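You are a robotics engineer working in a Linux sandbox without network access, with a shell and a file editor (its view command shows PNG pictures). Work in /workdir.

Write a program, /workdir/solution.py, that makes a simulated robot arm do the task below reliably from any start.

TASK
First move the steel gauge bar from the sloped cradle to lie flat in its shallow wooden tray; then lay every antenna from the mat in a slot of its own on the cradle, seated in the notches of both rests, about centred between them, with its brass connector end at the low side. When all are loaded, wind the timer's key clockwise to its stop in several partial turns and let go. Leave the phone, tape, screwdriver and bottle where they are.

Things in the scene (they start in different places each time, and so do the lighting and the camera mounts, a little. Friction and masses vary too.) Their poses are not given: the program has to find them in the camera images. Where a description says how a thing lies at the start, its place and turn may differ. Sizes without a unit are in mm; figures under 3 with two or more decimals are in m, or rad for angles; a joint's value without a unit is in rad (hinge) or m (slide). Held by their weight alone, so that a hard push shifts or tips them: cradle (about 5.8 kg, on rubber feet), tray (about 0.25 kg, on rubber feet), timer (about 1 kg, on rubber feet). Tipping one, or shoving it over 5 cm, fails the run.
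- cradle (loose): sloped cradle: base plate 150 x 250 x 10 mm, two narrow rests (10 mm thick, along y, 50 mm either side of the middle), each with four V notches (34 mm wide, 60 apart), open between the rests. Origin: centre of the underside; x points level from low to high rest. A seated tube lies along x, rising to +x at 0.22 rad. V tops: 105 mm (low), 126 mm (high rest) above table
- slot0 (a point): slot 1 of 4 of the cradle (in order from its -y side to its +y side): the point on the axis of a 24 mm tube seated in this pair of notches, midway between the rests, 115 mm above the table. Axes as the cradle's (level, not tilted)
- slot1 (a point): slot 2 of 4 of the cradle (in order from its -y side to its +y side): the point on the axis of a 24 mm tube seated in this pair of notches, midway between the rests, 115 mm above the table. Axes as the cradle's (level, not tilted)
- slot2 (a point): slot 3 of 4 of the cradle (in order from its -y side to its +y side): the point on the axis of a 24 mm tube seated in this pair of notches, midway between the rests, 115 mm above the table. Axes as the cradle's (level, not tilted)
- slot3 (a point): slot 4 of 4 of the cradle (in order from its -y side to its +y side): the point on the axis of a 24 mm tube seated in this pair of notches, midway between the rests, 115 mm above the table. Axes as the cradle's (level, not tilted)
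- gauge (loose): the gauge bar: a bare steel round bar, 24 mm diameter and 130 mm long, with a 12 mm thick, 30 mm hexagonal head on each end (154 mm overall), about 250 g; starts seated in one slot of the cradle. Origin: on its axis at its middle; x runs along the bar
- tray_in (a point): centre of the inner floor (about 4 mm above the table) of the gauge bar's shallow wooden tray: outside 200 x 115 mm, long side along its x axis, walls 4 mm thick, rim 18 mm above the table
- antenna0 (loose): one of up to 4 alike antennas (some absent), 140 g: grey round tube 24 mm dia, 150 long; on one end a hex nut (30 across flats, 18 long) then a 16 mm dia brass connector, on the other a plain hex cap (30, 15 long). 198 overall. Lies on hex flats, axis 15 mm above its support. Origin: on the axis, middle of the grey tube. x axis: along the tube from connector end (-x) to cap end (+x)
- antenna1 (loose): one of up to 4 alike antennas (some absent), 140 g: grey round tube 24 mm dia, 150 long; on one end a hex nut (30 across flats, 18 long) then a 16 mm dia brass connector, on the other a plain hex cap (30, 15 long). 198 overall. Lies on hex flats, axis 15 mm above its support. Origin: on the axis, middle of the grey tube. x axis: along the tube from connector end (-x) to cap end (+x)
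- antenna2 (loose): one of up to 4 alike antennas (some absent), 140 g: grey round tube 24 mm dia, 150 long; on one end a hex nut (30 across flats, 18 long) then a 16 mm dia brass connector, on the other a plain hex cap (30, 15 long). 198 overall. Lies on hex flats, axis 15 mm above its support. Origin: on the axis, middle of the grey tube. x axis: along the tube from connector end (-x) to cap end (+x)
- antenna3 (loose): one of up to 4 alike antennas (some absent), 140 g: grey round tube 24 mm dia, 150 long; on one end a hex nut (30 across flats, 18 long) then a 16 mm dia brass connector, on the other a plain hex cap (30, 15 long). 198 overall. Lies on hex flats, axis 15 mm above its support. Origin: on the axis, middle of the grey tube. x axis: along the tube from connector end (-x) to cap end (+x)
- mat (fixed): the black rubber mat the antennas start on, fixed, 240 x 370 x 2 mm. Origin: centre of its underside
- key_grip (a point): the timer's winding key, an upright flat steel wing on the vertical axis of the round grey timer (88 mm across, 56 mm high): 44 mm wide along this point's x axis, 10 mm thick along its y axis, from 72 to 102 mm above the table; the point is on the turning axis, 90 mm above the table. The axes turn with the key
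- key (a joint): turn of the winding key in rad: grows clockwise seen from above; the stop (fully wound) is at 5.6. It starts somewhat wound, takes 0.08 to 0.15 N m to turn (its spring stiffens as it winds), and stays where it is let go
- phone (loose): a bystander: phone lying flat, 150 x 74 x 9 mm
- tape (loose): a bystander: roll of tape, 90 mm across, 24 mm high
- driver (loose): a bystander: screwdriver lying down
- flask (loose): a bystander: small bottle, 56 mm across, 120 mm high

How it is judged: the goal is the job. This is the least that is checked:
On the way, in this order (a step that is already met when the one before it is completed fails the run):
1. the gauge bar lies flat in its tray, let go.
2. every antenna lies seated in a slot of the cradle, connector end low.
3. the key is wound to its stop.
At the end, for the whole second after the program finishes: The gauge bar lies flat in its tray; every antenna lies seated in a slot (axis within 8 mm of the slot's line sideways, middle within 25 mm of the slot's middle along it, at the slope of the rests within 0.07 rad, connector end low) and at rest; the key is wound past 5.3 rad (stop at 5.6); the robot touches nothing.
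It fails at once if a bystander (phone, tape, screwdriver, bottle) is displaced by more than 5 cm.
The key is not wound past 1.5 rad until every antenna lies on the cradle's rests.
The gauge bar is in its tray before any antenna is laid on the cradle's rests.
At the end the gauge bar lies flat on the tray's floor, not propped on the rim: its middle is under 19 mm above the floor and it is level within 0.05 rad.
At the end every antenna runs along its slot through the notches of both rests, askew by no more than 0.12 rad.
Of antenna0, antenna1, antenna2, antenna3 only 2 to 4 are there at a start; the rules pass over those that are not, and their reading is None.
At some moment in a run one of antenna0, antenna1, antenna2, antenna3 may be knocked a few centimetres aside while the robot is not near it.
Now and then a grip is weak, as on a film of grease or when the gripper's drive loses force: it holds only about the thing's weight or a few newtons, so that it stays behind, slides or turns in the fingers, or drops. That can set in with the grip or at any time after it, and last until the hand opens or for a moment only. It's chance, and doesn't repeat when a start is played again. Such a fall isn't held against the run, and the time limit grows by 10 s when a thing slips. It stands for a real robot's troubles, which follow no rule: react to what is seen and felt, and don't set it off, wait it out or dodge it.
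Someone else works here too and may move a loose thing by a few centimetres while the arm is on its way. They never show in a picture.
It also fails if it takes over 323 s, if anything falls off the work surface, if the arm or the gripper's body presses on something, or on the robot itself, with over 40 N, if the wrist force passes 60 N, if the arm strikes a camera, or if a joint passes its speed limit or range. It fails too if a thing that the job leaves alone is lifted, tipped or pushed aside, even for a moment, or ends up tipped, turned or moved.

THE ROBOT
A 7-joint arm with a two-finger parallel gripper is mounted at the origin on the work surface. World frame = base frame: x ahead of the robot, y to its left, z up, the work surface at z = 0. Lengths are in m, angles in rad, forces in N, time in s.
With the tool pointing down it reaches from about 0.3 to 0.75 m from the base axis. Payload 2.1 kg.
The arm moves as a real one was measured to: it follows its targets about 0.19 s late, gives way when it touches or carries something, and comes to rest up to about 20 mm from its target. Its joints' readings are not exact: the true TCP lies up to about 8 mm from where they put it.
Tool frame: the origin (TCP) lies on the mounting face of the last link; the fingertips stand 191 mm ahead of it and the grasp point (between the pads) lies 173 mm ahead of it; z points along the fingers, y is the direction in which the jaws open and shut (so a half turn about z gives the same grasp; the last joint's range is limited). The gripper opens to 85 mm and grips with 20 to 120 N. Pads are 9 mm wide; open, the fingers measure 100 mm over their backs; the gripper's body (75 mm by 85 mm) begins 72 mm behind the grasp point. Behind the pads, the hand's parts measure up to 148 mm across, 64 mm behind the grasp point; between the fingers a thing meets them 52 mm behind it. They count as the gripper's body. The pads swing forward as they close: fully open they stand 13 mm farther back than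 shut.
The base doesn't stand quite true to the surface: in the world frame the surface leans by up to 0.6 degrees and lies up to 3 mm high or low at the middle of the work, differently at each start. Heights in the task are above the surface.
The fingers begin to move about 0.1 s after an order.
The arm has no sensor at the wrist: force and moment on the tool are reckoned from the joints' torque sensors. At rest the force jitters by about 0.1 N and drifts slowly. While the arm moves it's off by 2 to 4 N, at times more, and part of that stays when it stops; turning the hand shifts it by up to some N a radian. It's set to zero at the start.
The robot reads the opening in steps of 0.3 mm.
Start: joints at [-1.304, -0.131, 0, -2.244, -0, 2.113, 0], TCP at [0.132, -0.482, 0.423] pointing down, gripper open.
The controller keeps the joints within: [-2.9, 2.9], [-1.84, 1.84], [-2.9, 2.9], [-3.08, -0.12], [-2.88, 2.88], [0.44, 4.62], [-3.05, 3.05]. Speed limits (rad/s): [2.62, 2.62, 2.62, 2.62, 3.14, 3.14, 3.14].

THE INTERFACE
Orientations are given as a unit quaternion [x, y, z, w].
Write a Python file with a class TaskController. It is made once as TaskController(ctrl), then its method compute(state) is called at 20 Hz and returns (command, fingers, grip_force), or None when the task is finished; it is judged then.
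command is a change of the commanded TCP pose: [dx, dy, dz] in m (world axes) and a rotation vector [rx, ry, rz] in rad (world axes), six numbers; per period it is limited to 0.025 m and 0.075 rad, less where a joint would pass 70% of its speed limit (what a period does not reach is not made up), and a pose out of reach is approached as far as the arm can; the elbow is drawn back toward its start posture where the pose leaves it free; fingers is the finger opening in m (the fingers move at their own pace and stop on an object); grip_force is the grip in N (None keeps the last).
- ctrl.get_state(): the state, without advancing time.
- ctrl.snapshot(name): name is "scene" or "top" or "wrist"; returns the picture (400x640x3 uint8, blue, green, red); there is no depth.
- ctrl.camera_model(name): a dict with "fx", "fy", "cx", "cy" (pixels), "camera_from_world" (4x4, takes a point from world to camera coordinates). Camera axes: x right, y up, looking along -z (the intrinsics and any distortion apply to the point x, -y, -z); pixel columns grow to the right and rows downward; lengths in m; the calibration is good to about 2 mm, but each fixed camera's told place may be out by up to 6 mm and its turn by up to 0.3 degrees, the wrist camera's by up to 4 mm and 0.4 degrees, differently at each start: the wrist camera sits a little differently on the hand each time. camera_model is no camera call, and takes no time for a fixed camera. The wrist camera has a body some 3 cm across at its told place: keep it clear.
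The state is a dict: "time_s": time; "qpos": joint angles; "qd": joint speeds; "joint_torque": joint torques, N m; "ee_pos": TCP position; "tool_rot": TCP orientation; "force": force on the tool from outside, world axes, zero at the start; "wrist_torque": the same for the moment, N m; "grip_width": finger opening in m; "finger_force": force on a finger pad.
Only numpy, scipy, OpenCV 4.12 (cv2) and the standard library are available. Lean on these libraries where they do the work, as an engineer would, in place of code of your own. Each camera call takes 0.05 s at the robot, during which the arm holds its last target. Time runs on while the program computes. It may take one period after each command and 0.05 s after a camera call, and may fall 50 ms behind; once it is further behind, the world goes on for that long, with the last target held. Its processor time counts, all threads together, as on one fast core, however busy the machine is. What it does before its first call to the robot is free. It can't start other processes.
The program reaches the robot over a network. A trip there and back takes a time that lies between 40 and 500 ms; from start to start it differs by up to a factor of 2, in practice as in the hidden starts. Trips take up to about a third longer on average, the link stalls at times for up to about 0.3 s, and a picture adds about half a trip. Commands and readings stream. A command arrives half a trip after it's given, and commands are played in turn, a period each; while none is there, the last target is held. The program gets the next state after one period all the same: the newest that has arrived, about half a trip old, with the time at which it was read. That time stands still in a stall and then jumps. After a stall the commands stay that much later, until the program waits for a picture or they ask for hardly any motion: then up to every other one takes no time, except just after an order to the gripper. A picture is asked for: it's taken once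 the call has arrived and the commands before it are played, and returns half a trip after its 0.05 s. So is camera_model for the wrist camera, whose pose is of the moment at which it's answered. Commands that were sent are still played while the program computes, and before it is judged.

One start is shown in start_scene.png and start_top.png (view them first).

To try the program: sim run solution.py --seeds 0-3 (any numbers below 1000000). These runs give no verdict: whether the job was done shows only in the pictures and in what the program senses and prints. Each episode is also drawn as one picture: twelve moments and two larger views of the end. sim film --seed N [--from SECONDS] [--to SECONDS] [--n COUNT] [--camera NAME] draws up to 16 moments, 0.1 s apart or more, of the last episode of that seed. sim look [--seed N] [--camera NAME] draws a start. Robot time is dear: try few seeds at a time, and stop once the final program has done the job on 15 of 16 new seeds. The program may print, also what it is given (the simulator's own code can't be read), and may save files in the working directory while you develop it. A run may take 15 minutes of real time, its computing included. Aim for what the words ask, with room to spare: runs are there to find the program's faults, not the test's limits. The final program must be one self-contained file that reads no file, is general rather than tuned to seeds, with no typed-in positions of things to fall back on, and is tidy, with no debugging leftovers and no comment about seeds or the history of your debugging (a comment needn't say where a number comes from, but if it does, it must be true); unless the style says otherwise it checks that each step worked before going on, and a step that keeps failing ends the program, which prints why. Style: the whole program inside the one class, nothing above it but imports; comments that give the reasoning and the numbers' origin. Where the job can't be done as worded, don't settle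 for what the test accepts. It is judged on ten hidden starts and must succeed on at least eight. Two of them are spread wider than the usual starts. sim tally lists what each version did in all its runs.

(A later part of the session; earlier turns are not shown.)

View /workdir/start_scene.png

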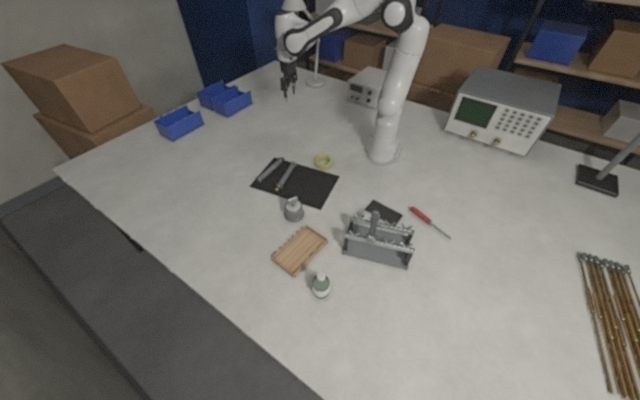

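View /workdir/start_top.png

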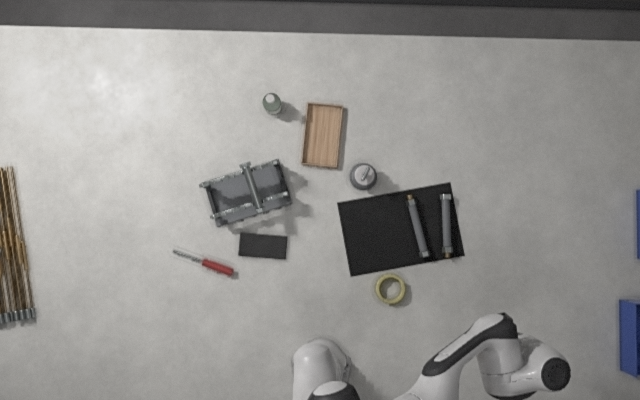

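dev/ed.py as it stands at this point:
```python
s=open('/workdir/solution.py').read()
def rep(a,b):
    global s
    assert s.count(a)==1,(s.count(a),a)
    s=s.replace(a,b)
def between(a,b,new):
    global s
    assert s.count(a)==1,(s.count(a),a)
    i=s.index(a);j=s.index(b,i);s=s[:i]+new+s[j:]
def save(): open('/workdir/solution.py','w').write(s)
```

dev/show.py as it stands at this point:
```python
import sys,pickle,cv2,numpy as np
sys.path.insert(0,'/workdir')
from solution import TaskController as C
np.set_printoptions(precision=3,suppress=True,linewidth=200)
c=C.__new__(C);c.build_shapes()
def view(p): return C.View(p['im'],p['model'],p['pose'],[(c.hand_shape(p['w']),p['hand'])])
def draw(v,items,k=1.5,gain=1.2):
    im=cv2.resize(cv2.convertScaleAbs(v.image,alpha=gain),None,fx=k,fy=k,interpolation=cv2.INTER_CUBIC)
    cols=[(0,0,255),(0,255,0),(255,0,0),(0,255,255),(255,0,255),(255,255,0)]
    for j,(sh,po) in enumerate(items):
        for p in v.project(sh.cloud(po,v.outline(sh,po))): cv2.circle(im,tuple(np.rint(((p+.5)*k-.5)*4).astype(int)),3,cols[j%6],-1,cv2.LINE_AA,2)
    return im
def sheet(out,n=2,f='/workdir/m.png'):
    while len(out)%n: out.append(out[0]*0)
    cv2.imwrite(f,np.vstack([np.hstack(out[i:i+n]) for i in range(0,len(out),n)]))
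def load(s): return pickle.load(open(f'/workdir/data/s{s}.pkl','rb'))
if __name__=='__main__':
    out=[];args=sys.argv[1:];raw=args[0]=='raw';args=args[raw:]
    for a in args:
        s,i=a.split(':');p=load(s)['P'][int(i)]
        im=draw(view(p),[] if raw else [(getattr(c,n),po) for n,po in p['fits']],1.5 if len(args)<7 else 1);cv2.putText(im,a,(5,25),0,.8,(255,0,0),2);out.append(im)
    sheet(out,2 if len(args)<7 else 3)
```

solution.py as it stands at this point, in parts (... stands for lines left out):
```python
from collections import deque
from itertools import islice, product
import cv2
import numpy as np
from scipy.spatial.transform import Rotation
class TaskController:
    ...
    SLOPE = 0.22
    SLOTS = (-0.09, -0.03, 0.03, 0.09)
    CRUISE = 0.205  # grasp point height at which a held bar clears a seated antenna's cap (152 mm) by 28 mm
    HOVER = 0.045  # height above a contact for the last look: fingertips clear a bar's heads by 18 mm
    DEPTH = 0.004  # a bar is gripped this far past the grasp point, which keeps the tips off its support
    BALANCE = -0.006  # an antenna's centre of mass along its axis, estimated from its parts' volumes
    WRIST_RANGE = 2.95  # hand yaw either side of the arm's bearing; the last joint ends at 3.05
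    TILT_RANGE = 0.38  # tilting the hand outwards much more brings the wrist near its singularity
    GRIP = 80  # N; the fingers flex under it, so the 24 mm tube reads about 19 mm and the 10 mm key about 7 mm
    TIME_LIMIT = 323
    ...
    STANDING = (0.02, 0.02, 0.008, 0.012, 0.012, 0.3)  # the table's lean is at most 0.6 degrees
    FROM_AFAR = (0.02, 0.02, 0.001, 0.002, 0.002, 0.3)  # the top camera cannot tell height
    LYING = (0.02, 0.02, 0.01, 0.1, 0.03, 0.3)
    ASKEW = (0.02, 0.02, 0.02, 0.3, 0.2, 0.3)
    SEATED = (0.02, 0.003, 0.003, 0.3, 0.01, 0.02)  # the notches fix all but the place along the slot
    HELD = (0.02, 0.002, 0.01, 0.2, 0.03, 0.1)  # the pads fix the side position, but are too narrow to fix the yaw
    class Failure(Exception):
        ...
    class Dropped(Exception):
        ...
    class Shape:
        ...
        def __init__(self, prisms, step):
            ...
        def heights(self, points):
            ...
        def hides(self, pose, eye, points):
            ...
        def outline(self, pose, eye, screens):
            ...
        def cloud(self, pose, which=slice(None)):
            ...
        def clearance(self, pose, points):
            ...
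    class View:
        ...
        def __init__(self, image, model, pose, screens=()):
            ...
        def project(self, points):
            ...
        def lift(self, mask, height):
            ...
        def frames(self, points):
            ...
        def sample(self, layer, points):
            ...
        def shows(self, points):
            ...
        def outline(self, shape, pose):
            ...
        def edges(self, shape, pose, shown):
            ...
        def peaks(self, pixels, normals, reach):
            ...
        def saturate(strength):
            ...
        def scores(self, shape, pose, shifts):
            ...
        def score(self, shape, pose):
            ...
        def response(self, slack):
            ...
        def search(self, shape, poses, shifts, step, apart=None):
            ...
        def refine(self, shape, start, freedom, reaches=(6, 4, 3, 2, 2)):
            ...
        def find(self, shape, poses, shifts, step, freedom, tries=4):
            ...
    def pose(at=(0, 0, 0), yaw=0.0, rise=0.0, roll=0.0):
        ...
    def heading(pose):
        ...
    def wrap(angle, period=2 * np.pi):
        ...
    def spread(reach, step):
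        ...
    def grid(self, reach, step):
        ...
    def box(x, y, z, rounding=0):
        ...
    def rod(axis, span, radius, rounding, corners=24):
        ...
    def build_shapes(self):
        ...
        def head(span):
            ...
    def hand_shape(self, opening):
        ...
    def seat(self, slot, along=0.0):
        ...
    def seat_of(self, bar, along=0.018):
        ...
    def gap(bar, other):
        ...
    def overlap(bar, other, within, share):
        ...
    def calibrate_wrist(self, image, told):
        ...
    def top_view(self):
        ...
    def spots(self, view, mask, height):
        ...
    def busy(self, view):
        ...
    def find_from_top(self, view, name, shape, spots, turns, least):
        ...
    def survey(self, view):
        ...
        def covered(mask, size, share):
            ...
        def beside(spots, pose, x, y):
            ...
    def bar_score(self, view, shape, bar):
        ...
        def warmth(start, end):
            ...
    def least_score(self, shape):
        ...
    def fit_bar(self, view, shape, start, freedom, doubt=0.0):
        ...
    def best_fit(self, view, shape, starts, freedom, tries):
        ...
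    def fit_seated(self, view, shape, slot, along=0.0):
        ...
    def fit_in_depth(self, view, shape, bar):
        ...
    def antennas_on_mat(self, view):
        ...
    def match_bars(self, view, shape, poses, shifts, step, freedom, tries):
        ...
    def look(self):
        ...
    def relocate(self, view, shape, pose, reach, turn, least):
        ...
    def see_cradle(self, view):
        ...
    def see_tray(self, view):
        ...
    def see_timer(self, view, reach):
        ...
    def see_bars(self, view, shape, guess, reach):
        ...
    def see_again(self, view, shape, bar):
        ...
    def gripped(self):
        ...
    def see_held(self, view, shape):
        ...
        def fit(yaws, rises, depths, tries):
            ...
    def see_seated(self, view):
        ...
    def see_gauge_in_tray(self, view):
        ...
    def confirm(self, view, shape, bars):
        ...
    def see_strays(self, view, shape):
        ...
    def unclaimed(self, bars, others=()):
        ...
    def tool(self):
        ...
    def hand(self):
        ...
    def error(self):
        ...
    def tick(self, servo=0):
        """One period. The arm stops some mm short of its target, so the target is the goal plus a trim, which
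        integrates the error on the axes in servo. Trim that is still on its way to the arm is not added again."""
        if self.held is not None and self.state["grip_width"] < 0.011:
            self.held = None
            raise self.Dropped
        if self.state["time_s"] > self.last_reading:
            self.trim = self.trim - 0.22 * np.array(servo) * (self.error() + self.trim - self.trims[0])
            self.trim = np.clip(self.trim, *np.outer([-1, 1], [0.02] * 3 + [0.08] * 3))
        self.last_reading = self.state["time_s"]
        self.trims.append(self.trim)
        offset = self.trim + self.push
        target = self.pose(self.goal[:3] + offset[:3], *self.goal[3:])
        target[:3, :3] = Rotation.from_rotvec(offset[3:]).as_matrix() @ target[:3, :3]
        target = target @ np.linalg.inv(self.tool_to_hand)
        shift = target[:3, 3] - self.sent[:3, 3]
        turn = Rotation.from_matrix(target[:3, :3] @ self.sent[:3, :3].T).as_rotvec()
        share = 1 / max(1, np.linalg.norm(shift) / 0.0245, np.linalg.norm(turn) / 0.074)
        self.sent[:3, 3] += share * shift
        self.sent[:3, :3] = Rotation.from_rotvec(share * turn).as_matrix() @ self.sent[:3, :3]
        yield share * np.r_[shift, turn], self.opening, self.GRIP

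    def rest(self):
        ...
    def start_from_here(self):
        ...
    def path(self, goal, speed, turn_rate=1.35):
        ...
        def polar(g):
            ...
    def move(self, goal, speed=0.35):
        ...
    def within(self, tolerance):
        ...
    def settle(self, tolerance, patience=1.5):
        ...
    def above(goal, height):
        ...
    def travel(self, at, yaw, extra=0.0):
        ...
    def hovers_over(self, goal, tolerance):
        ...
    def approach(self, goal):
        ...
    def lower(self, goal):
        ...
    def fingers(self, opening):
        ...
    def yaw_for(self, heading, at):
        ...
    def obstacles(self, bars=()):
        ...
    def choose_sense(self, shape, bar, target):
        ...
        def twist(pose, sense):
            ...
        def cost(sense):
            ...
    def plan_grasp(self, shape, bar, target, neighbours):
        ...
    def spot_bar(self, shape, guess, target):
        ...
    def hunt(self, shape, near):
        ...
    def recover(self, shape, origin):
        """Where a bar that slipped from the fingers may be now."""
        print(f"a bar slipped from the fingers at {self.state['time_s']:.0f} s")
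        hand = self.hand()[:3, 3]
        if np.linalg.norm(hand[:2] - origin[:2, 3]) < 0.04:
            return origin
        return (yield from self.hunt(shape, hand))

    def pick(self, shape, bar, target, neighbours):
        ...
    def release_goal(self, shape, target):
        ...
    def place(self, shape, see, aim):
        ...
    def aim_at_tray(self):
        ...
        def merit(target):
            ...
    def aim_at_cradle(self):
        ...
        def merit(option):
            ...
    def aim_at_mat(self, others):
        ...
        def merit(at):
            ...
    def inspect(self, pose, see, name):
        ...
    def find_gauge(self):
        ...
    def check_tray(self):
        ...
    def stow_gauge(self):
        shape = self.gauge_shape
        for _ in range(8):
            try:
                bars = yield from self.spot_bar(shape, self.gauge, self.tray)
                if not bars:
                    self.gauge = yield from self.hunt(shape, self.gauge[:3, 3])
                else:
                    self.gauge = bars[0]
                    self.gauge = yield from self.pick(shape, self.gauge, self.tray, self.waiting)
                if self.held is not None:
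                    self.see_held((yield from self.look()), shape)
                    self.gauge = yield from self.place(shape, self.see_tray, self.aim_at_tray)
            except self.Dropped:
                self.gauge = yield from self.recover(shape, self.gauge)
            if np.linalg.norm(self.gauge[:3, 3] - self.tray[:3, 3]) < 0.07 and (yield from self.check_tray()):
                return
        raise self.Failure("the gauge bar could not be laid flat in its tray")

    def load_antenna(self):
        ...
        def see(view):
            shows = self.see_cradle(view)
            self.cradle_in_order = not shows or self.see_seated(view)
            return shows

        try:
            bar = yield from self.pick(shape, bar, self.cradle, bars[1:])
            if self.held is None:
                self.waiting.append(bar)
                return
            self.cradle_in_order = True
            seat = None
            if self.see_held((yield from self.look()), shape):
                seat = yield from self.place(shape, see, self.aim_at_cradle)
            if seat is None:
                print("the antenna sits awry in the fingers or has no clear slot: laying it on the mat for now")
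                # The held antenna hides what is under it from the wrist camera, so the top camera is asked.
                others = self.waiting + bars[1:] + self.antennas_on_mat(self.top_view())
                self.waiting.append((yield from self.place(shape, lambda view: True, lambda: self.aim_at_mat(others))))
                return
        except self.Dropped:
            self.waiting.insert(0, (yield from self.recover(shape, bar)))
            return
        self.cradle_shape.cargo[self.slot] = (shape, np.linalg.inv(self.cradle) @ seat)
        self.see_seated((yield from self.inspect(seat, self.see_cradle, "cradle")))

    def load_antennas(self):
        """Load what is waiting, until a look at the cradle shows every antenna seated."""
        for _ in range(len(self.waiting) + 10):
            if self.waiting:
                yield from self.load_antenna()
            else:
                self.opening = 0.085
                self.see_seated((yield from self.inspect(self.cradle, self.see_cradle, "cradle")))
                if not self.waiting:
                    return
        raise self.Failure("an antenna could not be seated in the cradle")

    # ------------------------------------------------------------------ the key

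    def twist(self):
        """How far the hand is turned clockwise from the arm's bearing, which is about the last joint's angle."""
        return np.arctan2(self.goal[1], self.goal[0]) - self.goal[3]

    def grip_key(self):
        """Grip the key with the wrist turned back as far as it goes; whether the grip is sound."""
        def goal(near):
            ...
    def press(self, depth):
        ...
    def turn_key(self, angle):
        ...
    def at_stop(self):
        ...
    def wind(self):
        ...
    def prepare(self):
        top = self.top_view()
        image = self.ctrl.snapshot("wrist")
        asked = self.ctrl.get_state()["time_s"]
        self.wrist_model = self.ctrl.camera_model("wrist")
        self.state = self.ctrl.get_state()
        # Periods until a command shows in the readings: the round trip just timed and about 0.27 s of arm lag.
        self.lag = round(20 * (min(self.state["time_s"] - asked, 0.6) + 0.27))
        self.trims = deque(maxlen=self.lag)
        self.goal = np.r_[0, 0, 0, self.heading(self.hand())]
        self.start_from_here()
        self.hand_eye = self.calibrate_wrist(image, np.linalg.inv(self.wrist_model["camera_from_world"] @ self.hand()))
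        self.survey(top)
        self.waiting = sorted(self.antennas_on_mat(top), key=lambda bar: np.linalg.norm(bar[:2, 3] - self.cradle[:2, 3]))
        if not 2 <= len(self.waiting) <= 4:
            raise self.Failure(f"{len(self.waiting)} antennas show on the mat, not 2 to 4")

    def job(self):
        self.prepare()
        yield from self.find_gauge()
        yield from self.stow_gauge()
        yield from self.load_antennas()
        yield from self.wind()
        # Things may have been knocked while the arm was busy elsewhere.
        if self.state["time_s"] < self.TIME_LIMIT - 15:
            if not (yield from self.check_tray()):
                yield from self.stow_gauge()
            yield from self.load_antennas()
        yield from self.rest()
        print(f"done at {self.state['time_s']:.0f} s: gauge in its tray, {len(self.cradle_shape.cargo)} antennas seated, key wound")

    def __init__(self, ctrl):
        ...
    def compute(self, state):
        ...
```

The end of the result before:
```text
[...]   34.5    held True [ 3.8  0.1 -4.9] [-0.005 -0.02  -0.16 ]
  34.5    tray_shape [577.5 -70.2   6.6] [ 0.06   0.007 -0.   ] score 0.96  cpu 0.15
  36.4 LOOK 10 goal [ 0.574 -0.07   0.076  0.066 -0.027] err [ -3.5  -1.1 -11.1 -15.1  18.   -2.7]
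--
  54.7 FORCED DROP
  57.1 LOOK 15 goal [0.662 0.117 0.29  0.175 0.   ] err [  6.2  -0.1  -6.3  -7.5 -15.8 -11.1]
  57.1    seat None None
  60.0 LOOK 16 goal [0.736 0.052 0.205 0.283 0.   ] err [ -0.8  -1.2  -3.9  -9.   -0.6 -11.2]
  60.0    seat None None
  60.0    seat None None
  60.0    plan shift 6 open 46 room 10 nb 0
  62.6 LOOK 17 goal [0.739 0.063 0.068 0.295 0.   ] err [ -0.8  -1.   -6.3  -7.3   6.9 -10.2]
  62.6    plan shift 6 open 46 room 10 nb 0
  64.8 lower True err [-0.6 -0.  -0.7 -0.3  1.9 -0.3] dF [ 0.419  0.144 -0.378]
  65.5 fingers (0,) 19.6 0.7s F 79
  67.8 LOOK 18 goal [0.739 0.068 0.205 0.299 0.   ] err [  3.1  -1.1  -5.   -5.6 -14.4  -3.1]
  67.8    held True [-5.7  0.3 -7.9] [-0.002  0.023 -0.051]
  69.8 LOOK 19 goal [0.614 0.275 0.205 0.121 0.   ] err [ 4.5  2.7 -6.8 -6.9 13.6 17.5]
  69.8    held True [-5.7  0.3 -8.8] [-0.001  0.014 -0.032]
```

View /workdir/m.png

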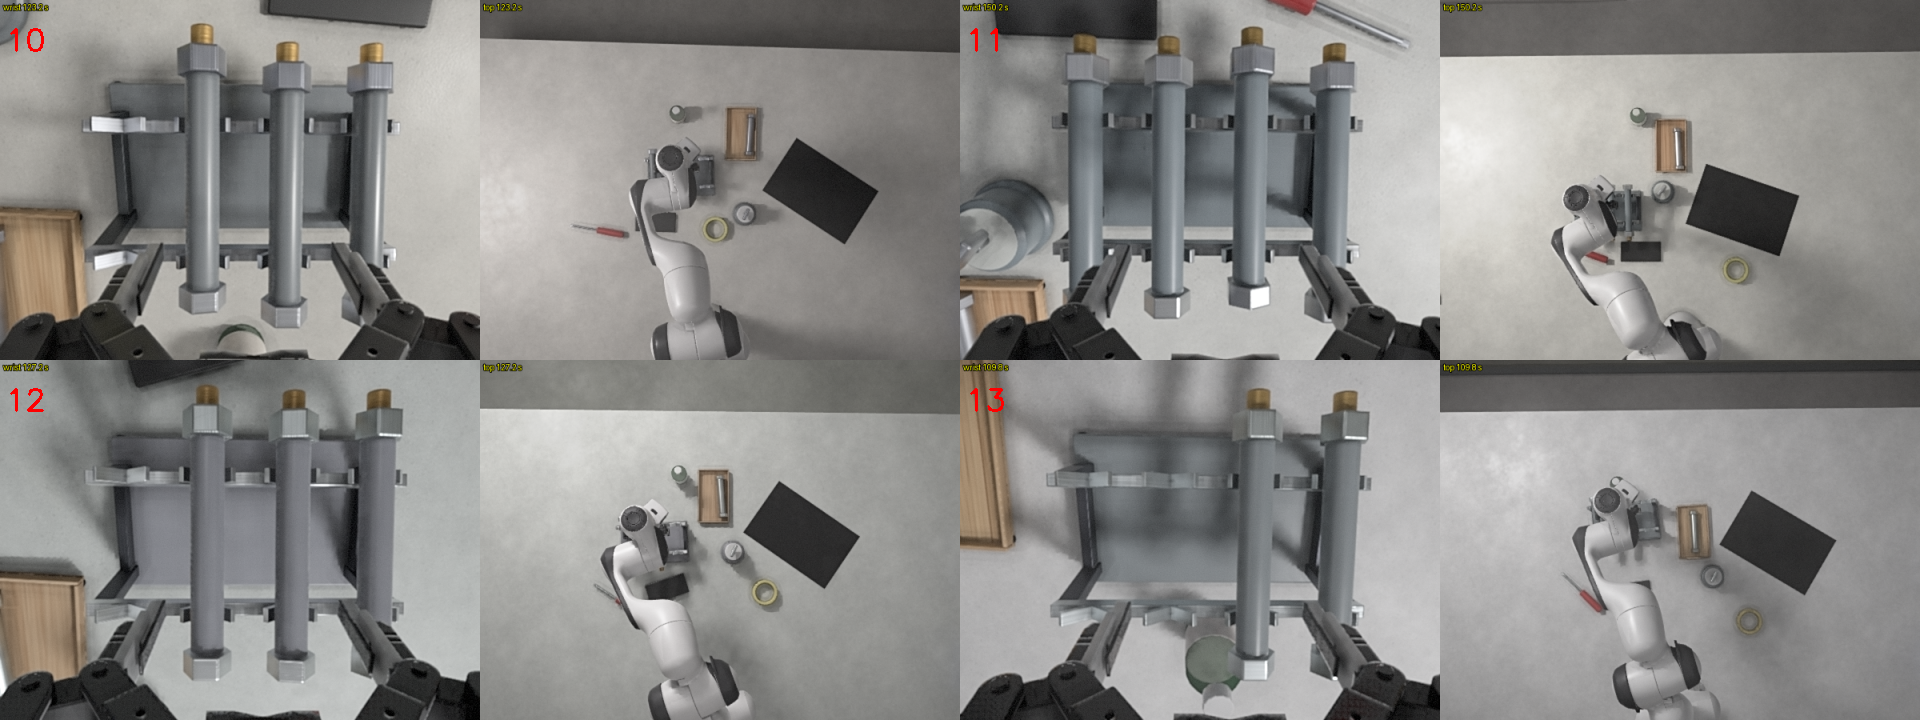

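```bash
cd /workdir; export OPENBLAS_NUM_THREADS=1; PYTHONPATH=dev python3 - <<'E'
from ed import *
rep('''        print(f"a bar slipped from the fingers at {self.state['time_s']:.0f} s")
''','')
rep('''            self.held = None
            raise self.Dropped
''','''            print(f"a bar slipped from the fingers at {self.state['time_s']:.0f} s")
            self.held = None
            raise self.Dropped
''')
rep('''            except self.Dropped:
                self.gauge = yield from self.recover(shape, self.gauge)
''','''            except self.Dropped:
                if np.linalg.norm(self.goal[:2] - self.tray[:2, 3]) < 0.05 and (yield from self.check_tray()):
                    return
                self.gauge = yield from self.recover(shape, self.gauge)
''')
between('''    def load_antennas(self):''','''    # ------------------------------------------------------------------ the key''','''    def load_antennas(self):
        """Load what is waiting, until the cradle shows every antenna seated and the mat shows none left."""
        for _ in range(16):
            if self.waiting:
                yield from self.load_antenna()
                continue
            self.opening = 0.085
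            self.see_seated((yield from self.inspect(self.cradle, self.see_cradle, "cradle")))
            for guess in self.antennas_on_mat(self.top_view()):  # the arm may have hidden one at the start
                bars = yield from self.spot_bar(self.antenna_shape, guess, self.cradle)
                self.waiting += self.unclaimed(bars, self.waiting)[:1]
            if not self.waiting:
                return
        raise self.Failure("an antenna could not be seated in the cradle")

''')
rep('''        if not 2 <= len(self.waiting) <= 4:
            raise self.Failure(f"{len(self.waiting)} antennas show on the mat, not 2 to 4")
''','')
rep('''        yield from self.load_antennas()
        yield from self.wind()
''','''        yield from self.load_antennas()
        if len(self.cradle_shape.cargo) < 2:
            raise self.Failure("there should be at least two antennas, but no more can be found")
        yield from self.wind()
''')
save()
E
ls dev data | head -80; cat dev/t1.py; grep -l snap_ *.py dev/*.py
```

```text
data:
ex_0.pkl
ex_1.pkl
out.txt
s0.pkl
s0.txt
s1.pkl
s1.txt
s10.pkl
s10.txt
s11.pkl
s11.txt
s12.pkl
s12.txt
s13.pkl
s13.txt
s2.pkl
s2.txt
s3.pkl
s3.txt
s4.pkl
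s4.txt
s5.pkl
s5.txt
s6.pkl
s6.txt
s7.pkl
s7.txt
s8.pkl
s8.txt
s9.pkl
s9.txt
snap_0.pkl
snap_1.pkl
snap_10.pkl
snap_11.pkl
snap_2.pkl
snap_3.pkl
snap_4.pkl
snap_5.pkl
snap_6.pkl
snap_7.pkl
snap_8.pkl
snap_9.pkl

dev:
core.py
dbg.py
ed.py
ends.py
exp1.py
exp1b.py
explore.py
feet.py
geo.py
geo2.py
geo3.py
geo4.py
geo5.py
geo6.py
geo7.py
go.sh
key.py
key2.py
kin.py
motion.py
p1.py
p2.py
run.py
show.py
snap.py
t1.py
t2.py
t3.py
t4.py
t5.py
t6.py
t7.py
v.py
v22.py
import sys,pickle,cv2,numpy as np,time
sys.path.insert(0,'dev')
sys.path.insert(0,".");from solution import *
cv2.setNumThreads(1)
np.set_printoptions(precision=3,suppress=True,linewidth=220)
C=TaskController;c=C.__new__(C);t=time.time();c.build_shapes();print(time.time()-t)
of=C.View.find
def find(s,*a,**k):
    r=of(s,*a,**k);print('%.2f(%d)'%(r[1],len(a[2])),end=' ');return r
C.View.find=find
def draw(v,items,k=2.4,gain=1.2):
    im=cv2.resize(cv2.convertScaleAbs(v.image,alpha=gain),None,fx=k,fy=k,interpolation=cv2.INTER_CUBIC)
    for sh,po in items:
        for p in v.project(sh.cloud(po,v.outline(sh,po))): cv2.circle(im,tuple(np.rint(((p+.5)*k-.5)*4).astype(int)),2,(0,0,255),-1,cv2.LINE_AA,2)
    return im
out=[]
for i in range(12):
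    p=pickle.load(open(f'data/snap_{i}.pkl','rb'))[0]
    t=time.time();v=C.View(p[1],p[2],np.linalg.inv(p[2]['camera_from_world']));c.survey(v);t1=time.time()
    b=[(x,1) for x in c.antennas_on_mat(v)];print(i,len(b),'%.2f %.2f'%(t1-t,time.time()-t1),np.array([c.bar_score(v,c.antenna_shape,x) for x,_ in b]))
    im=draw(v,[(c.mat_shape,c.mat),(c.tray_shape,c.tray),(c.cradle_shape,c.cradle),(c.timer_body,c.timer)]+[(c.antenna_shape,x) for x,s in b if s>.6],1.8)
    for q in v.project(c.bystanders): cv2.circle(im,tuple((q*1.8).astype(int)),1,(255,0,0))
    out.append(im[140:570,280:950])
cv2.imwrite('m.png',np.vstack([np.hstack(out[i:i+3]) for i in(0,3,6,9)]))
dev/geo2.py
dev/geo3.py
dev/snap.py
dev/t1.py
```

```bash
cd /workdir; export OPENBLAS_NUM_THREADS=1; mkdir -p tops; cat > dev/snap2.py <<'E'
import pickle,zlib
class TaskController:
    def __init__(s,ctrl): s.c=ctrl
    def compute(s,st):
        im=s.c.snapshot('top');tag='%08x'%zlib.crc32(im.tobytes())
        pickle.dump((im,s.c.camera_model('top')),open('/workdir/tops/%s.pkl'%tag,'wb'));print('tag',tag)
E
sim run dev/snap2.py --seeds 20-51 > data/o2.txt; awk '/^seed [0-9]+:/{s=$2;sub(":","",s)} /tag /{print s,$2}' data/o2.txt | while read s t; do mv tops/$t.pkl tops/s$s.pkl; done; ls tops | wc -l; tail -3 data/o2.txt
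cat > dev/t8.py <<'E'
import sys;sys.path.insert(0,'dev')
from show import *
of=C.View.find
def find(s,*a,**k):
    r=of(s,*a,**k);print('%.2f'%r[1],end=' ');return r
C.View.find=find
out=[]
for i in range(int(sys.argv[1]),int(sys.argv[2])):
    im,m=pickle.load(open(f'tops/s{i}.pkl','rb'));v=C.View(im,m,np.linalg.inv(m['camera_from_world']))
    try: c.survey(v)
    except C.Failure as e: print('FAIL',e)
    b=c.antennas_on_mat(v);print('|',i,len(b),'cradle',c.cradle[:2,3],'%.2f'%c.heading(c.cradle)[0],'mat',c.mat[:2,3],'tray',c.tray[:2,3],'timer',c.timer[:2,3])
    im=draw(v,[(c.mat_shape,c.mat),(c.tray_shape,c.tray),(c.cradle_shape,c.cradle),(c.timer_body,c.timer)],1.5)
    for x in b:
        q=(v.project(x[:3,3]+np.outer([.09,-.09],x[:3,0]))*1.5).astype(int);cv2.arrowedLine(im,tuple(q[0]),tuple(q[1]),(0,200,0),1,cv2.LINE_AA)
    for q in v.project(c.bystanders): cv2.circle(im,tuple((q*1.5).astype(int)),1,(255,0,0))
    im=im[110:480,290:790].copy();cv2.putText(im,str(i),(5,25),0,.8,(255,0,0),2);out.append(im)
sheet(out,4)
E
python3 dev/t8.py 36 52; cp m.png k.png; python3 dev/t8.py 20 36
```

View /workdir/m.png

View /workdir/k.png

```text
32
  printed:
    tag 7a346380
32 run
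0.99 0.94 0.54 0.87 0.78 | 36 4 cradle [0.531 0.265] 0.13 mat [ 0.479 -0.356] tray [ 0.609 -0.044] timer [ 0.421 -0.027]
0.97 0.96 0.59 0.78 0.73 | 37 4 cradle [0.634 0.227] 0.30 mat [ 0.444 -0.264] tray [ 0.697 -0.117] timer [ 0.532 -0.006]
0.99 0.93 0.58 0.77 0.49 | 38 3 cradle [0.687 0.197] 0.26 mat [ 0.485 -0.38 ] tray [ 0.627 -0.032] timer [0.447 0.094]
0.94 0.93 0.63 0.83 0.78 | 39 3 cradle [0.61  0.215] 0.12 mat [ 0.6   -0.271] tray [ 0.569 -0.021] timer [0.413 0.104]
0.98 0.94 0.62 0.82 0.68 | 40 2 cradle [0.665 0.15 ] 0.03 mat [ 0.528 -0.358] tray [ 0.56  -0.093] timer [0.456 0.056]
0.98 0.93 0.56 0.77 0.35 | 41 3 cradle [0.622 0.282] 0.33 mat [ 0.448 -0.258] tray [0.689 0.039] timer [0.419 0.036]
0.99 0.95 0.56 0.76 0.83 | 42 2 cradle [0.606 0.197] 0.26 mat [ 0.507 -0.347] tray [ 0.622 -0.084] timer [0.452 0.056]
0.99 0.97 0.60 0.85 0.86 | 43 3 cradle [0.602 0.246] 0.33 mat [ 0.515 -0.396] tray [ 0.718 -0.027] timer [ 0.53  -0.015]
0.98 0.95 0.61 0.80 0.73 | 44 2 cradle [0.671 0.172] 0.39 mat [ 0.502 -0.302] tray [ 0.696 -0.071] timer [0.507 0.103]
0.98 0.97 0.62 0.77 0.76 | 45 4 cradle [0.488 0.317] 0.32 mat [ 0.547 -0.277] tray [0.707 0.055] timer [ 0.434 -0.038]
0.98 0.96 0.61 0.81 0.82 | 46 3 cradle [0.565 0.194] 0.25 mat [ 0.611 -0.307] tray [ 0.701 -0.043] timer [ 0.46  -0.072]
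0.99 0.98 0.60 0.80 0.46 | 47 2 cradle [0.487 0.373] 0.04 mat [ 0.535 -0.191] tray [0.713 0.103] timer [0.431 0.035]
0.99 0.89 0.63 0.78 0.78 | 48 4 cradle [0.611 0.265] 0.27 mat [ 0.529 -0.411] tray [ 0.568 -0.124] timer [0.497 0.074]
0.98 0.94 0.57 0.83 0.78 | 49 2 cradle [0.505 0.202] 0.24 mat [ 0.487 -0.307] tray [ 0.665 -0.08 ] timer [ 0.433 -0.008]
0.99 0.97 0.57 0.82 0.79 | 50 2 cradle [0.551 0.349] 0.39 mat [ 0.52  -0.294] tray [0.605 0.059] timer [ 0.433 -0.009]
0.99 0.96 0.63 0.80 0.66 | 51 3 cradle [0.663 0.167] 0.07 mat [ 0.432 -0.311] tray [ 0.641 -0.08 ] timer [0.473 0.051]
0.98 0.95 0.56 0.78 0.82 | 20 2 cradle [0.504 0.152] 0.19 mat [ 0.462 -0.38 ] tray [ 0.63  -0.059] timer [ 0.422 -0.093]
0.99 0.91 0.48 0.79 0.71 | 21 3 cradle [0.487 0.181] 0.04 mat [ 0.528 -0.376] tray [0.715 0.065] timer [ 0.52 -0.11]
0.99 0.96 0.62 0.79 0.70 | 22 4 cradle [0.601 0.307] 0.28 mat [ 0.503 -0.354] tray [0.694 0.045] timer [ 0.453 -0.045]
0.99 0.98 0.61 0.83 0.82 | 23 2 cradle [0.495 0.306] 0.04 mat [ 0.606 -0.291] tray [0.686 0.063] timer [ 0.505 -0.051]
0.98 0.93 0.63 0.81 0.80 | 24 3 cradle [0.575 0.344] 0.20 mat [ 0.531 -0.33 ] tray [ 0.624 -0.042] timer [ 0.421 -0.082]
0.99 0.94 0.57 0.77 0.85 | 25 2 cradle [0.617 0.28 ] 0.13 mat [ 0.447 -0.312] tray [ 0.683 -0.103] timer [0.447 0.093]
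0.99 0.92 0.56 0.80 0.75 | 26 3 cradle [0.531 0.294] 0.27 mat [ 0.493 -0.396] tray [0.682 0.085] timer [0.458 0.056]
0.99 0.98 0.62 0.81 0.74 | 27 2 cradle [0.613 0.29 ] 0.13 mat [ 0.576 -0.308] tray [0.668 0.004] timer [0.452 0.012]
0.99 0.96 0.65 0.80 0.80 | 28 4 cradle [0.612 0.264] 0.02 mat [ 0.472 -0.197] tray [0.671 0.046] timer [0.433 0.144]
0.98 0.94 0.65 0.82 0.73 | 29 2 cradle [0.656 0.144] 0.11 mat [ 0.589 -0.343] tray [ 0.679 -0.091] timer [ 0.501 -0.089]
0.99 0.93 0.57 0.81 0.86 | 30 3 cradle [0.502 0.257] 0.24 mat [ 0.598 -0.318] tray [0.661 0.031] timer [ 0.45  -0.024]
0.98 0.95 0.64 0.74 0.72 | 31 4 cradle [0.634 0.2  ] 0.18 mat [ 0.505 -0.322] tray [ 0.683 -0.071] timer [0.43  0.016]
0.99 0.95 0.58 0.83 0.75 | 32 3 cradle [0.475 0.173] 0.11 mat [ 0.449 -0.382] tray [ 0.589 -0.109] timer [ 0.416 -0.04 ]
0.99 0.96 0.58 0.80 0.79 | 33 4 cradle [0.55  0.226] 0.10 mat [ 0.587 -0.333] tray [ 0.646 -0.048] timer [ 0.45  -0.093]
0.98 0.93 0.63 0.79 0.70 | 34 4 cradle [0.556 0.243] 0.25 mat [ 0.449 -0.274] tray [ 0.663 -0.051] timer [0.428 0.081]
0.99 0.93 0.53 0.78 0.71 | 35 4 cradle [0.637 0.176] 0.38 mat [ 0.514 -0.369] tray [ 0.575 -0.079] timer [0.422 0.074]
```

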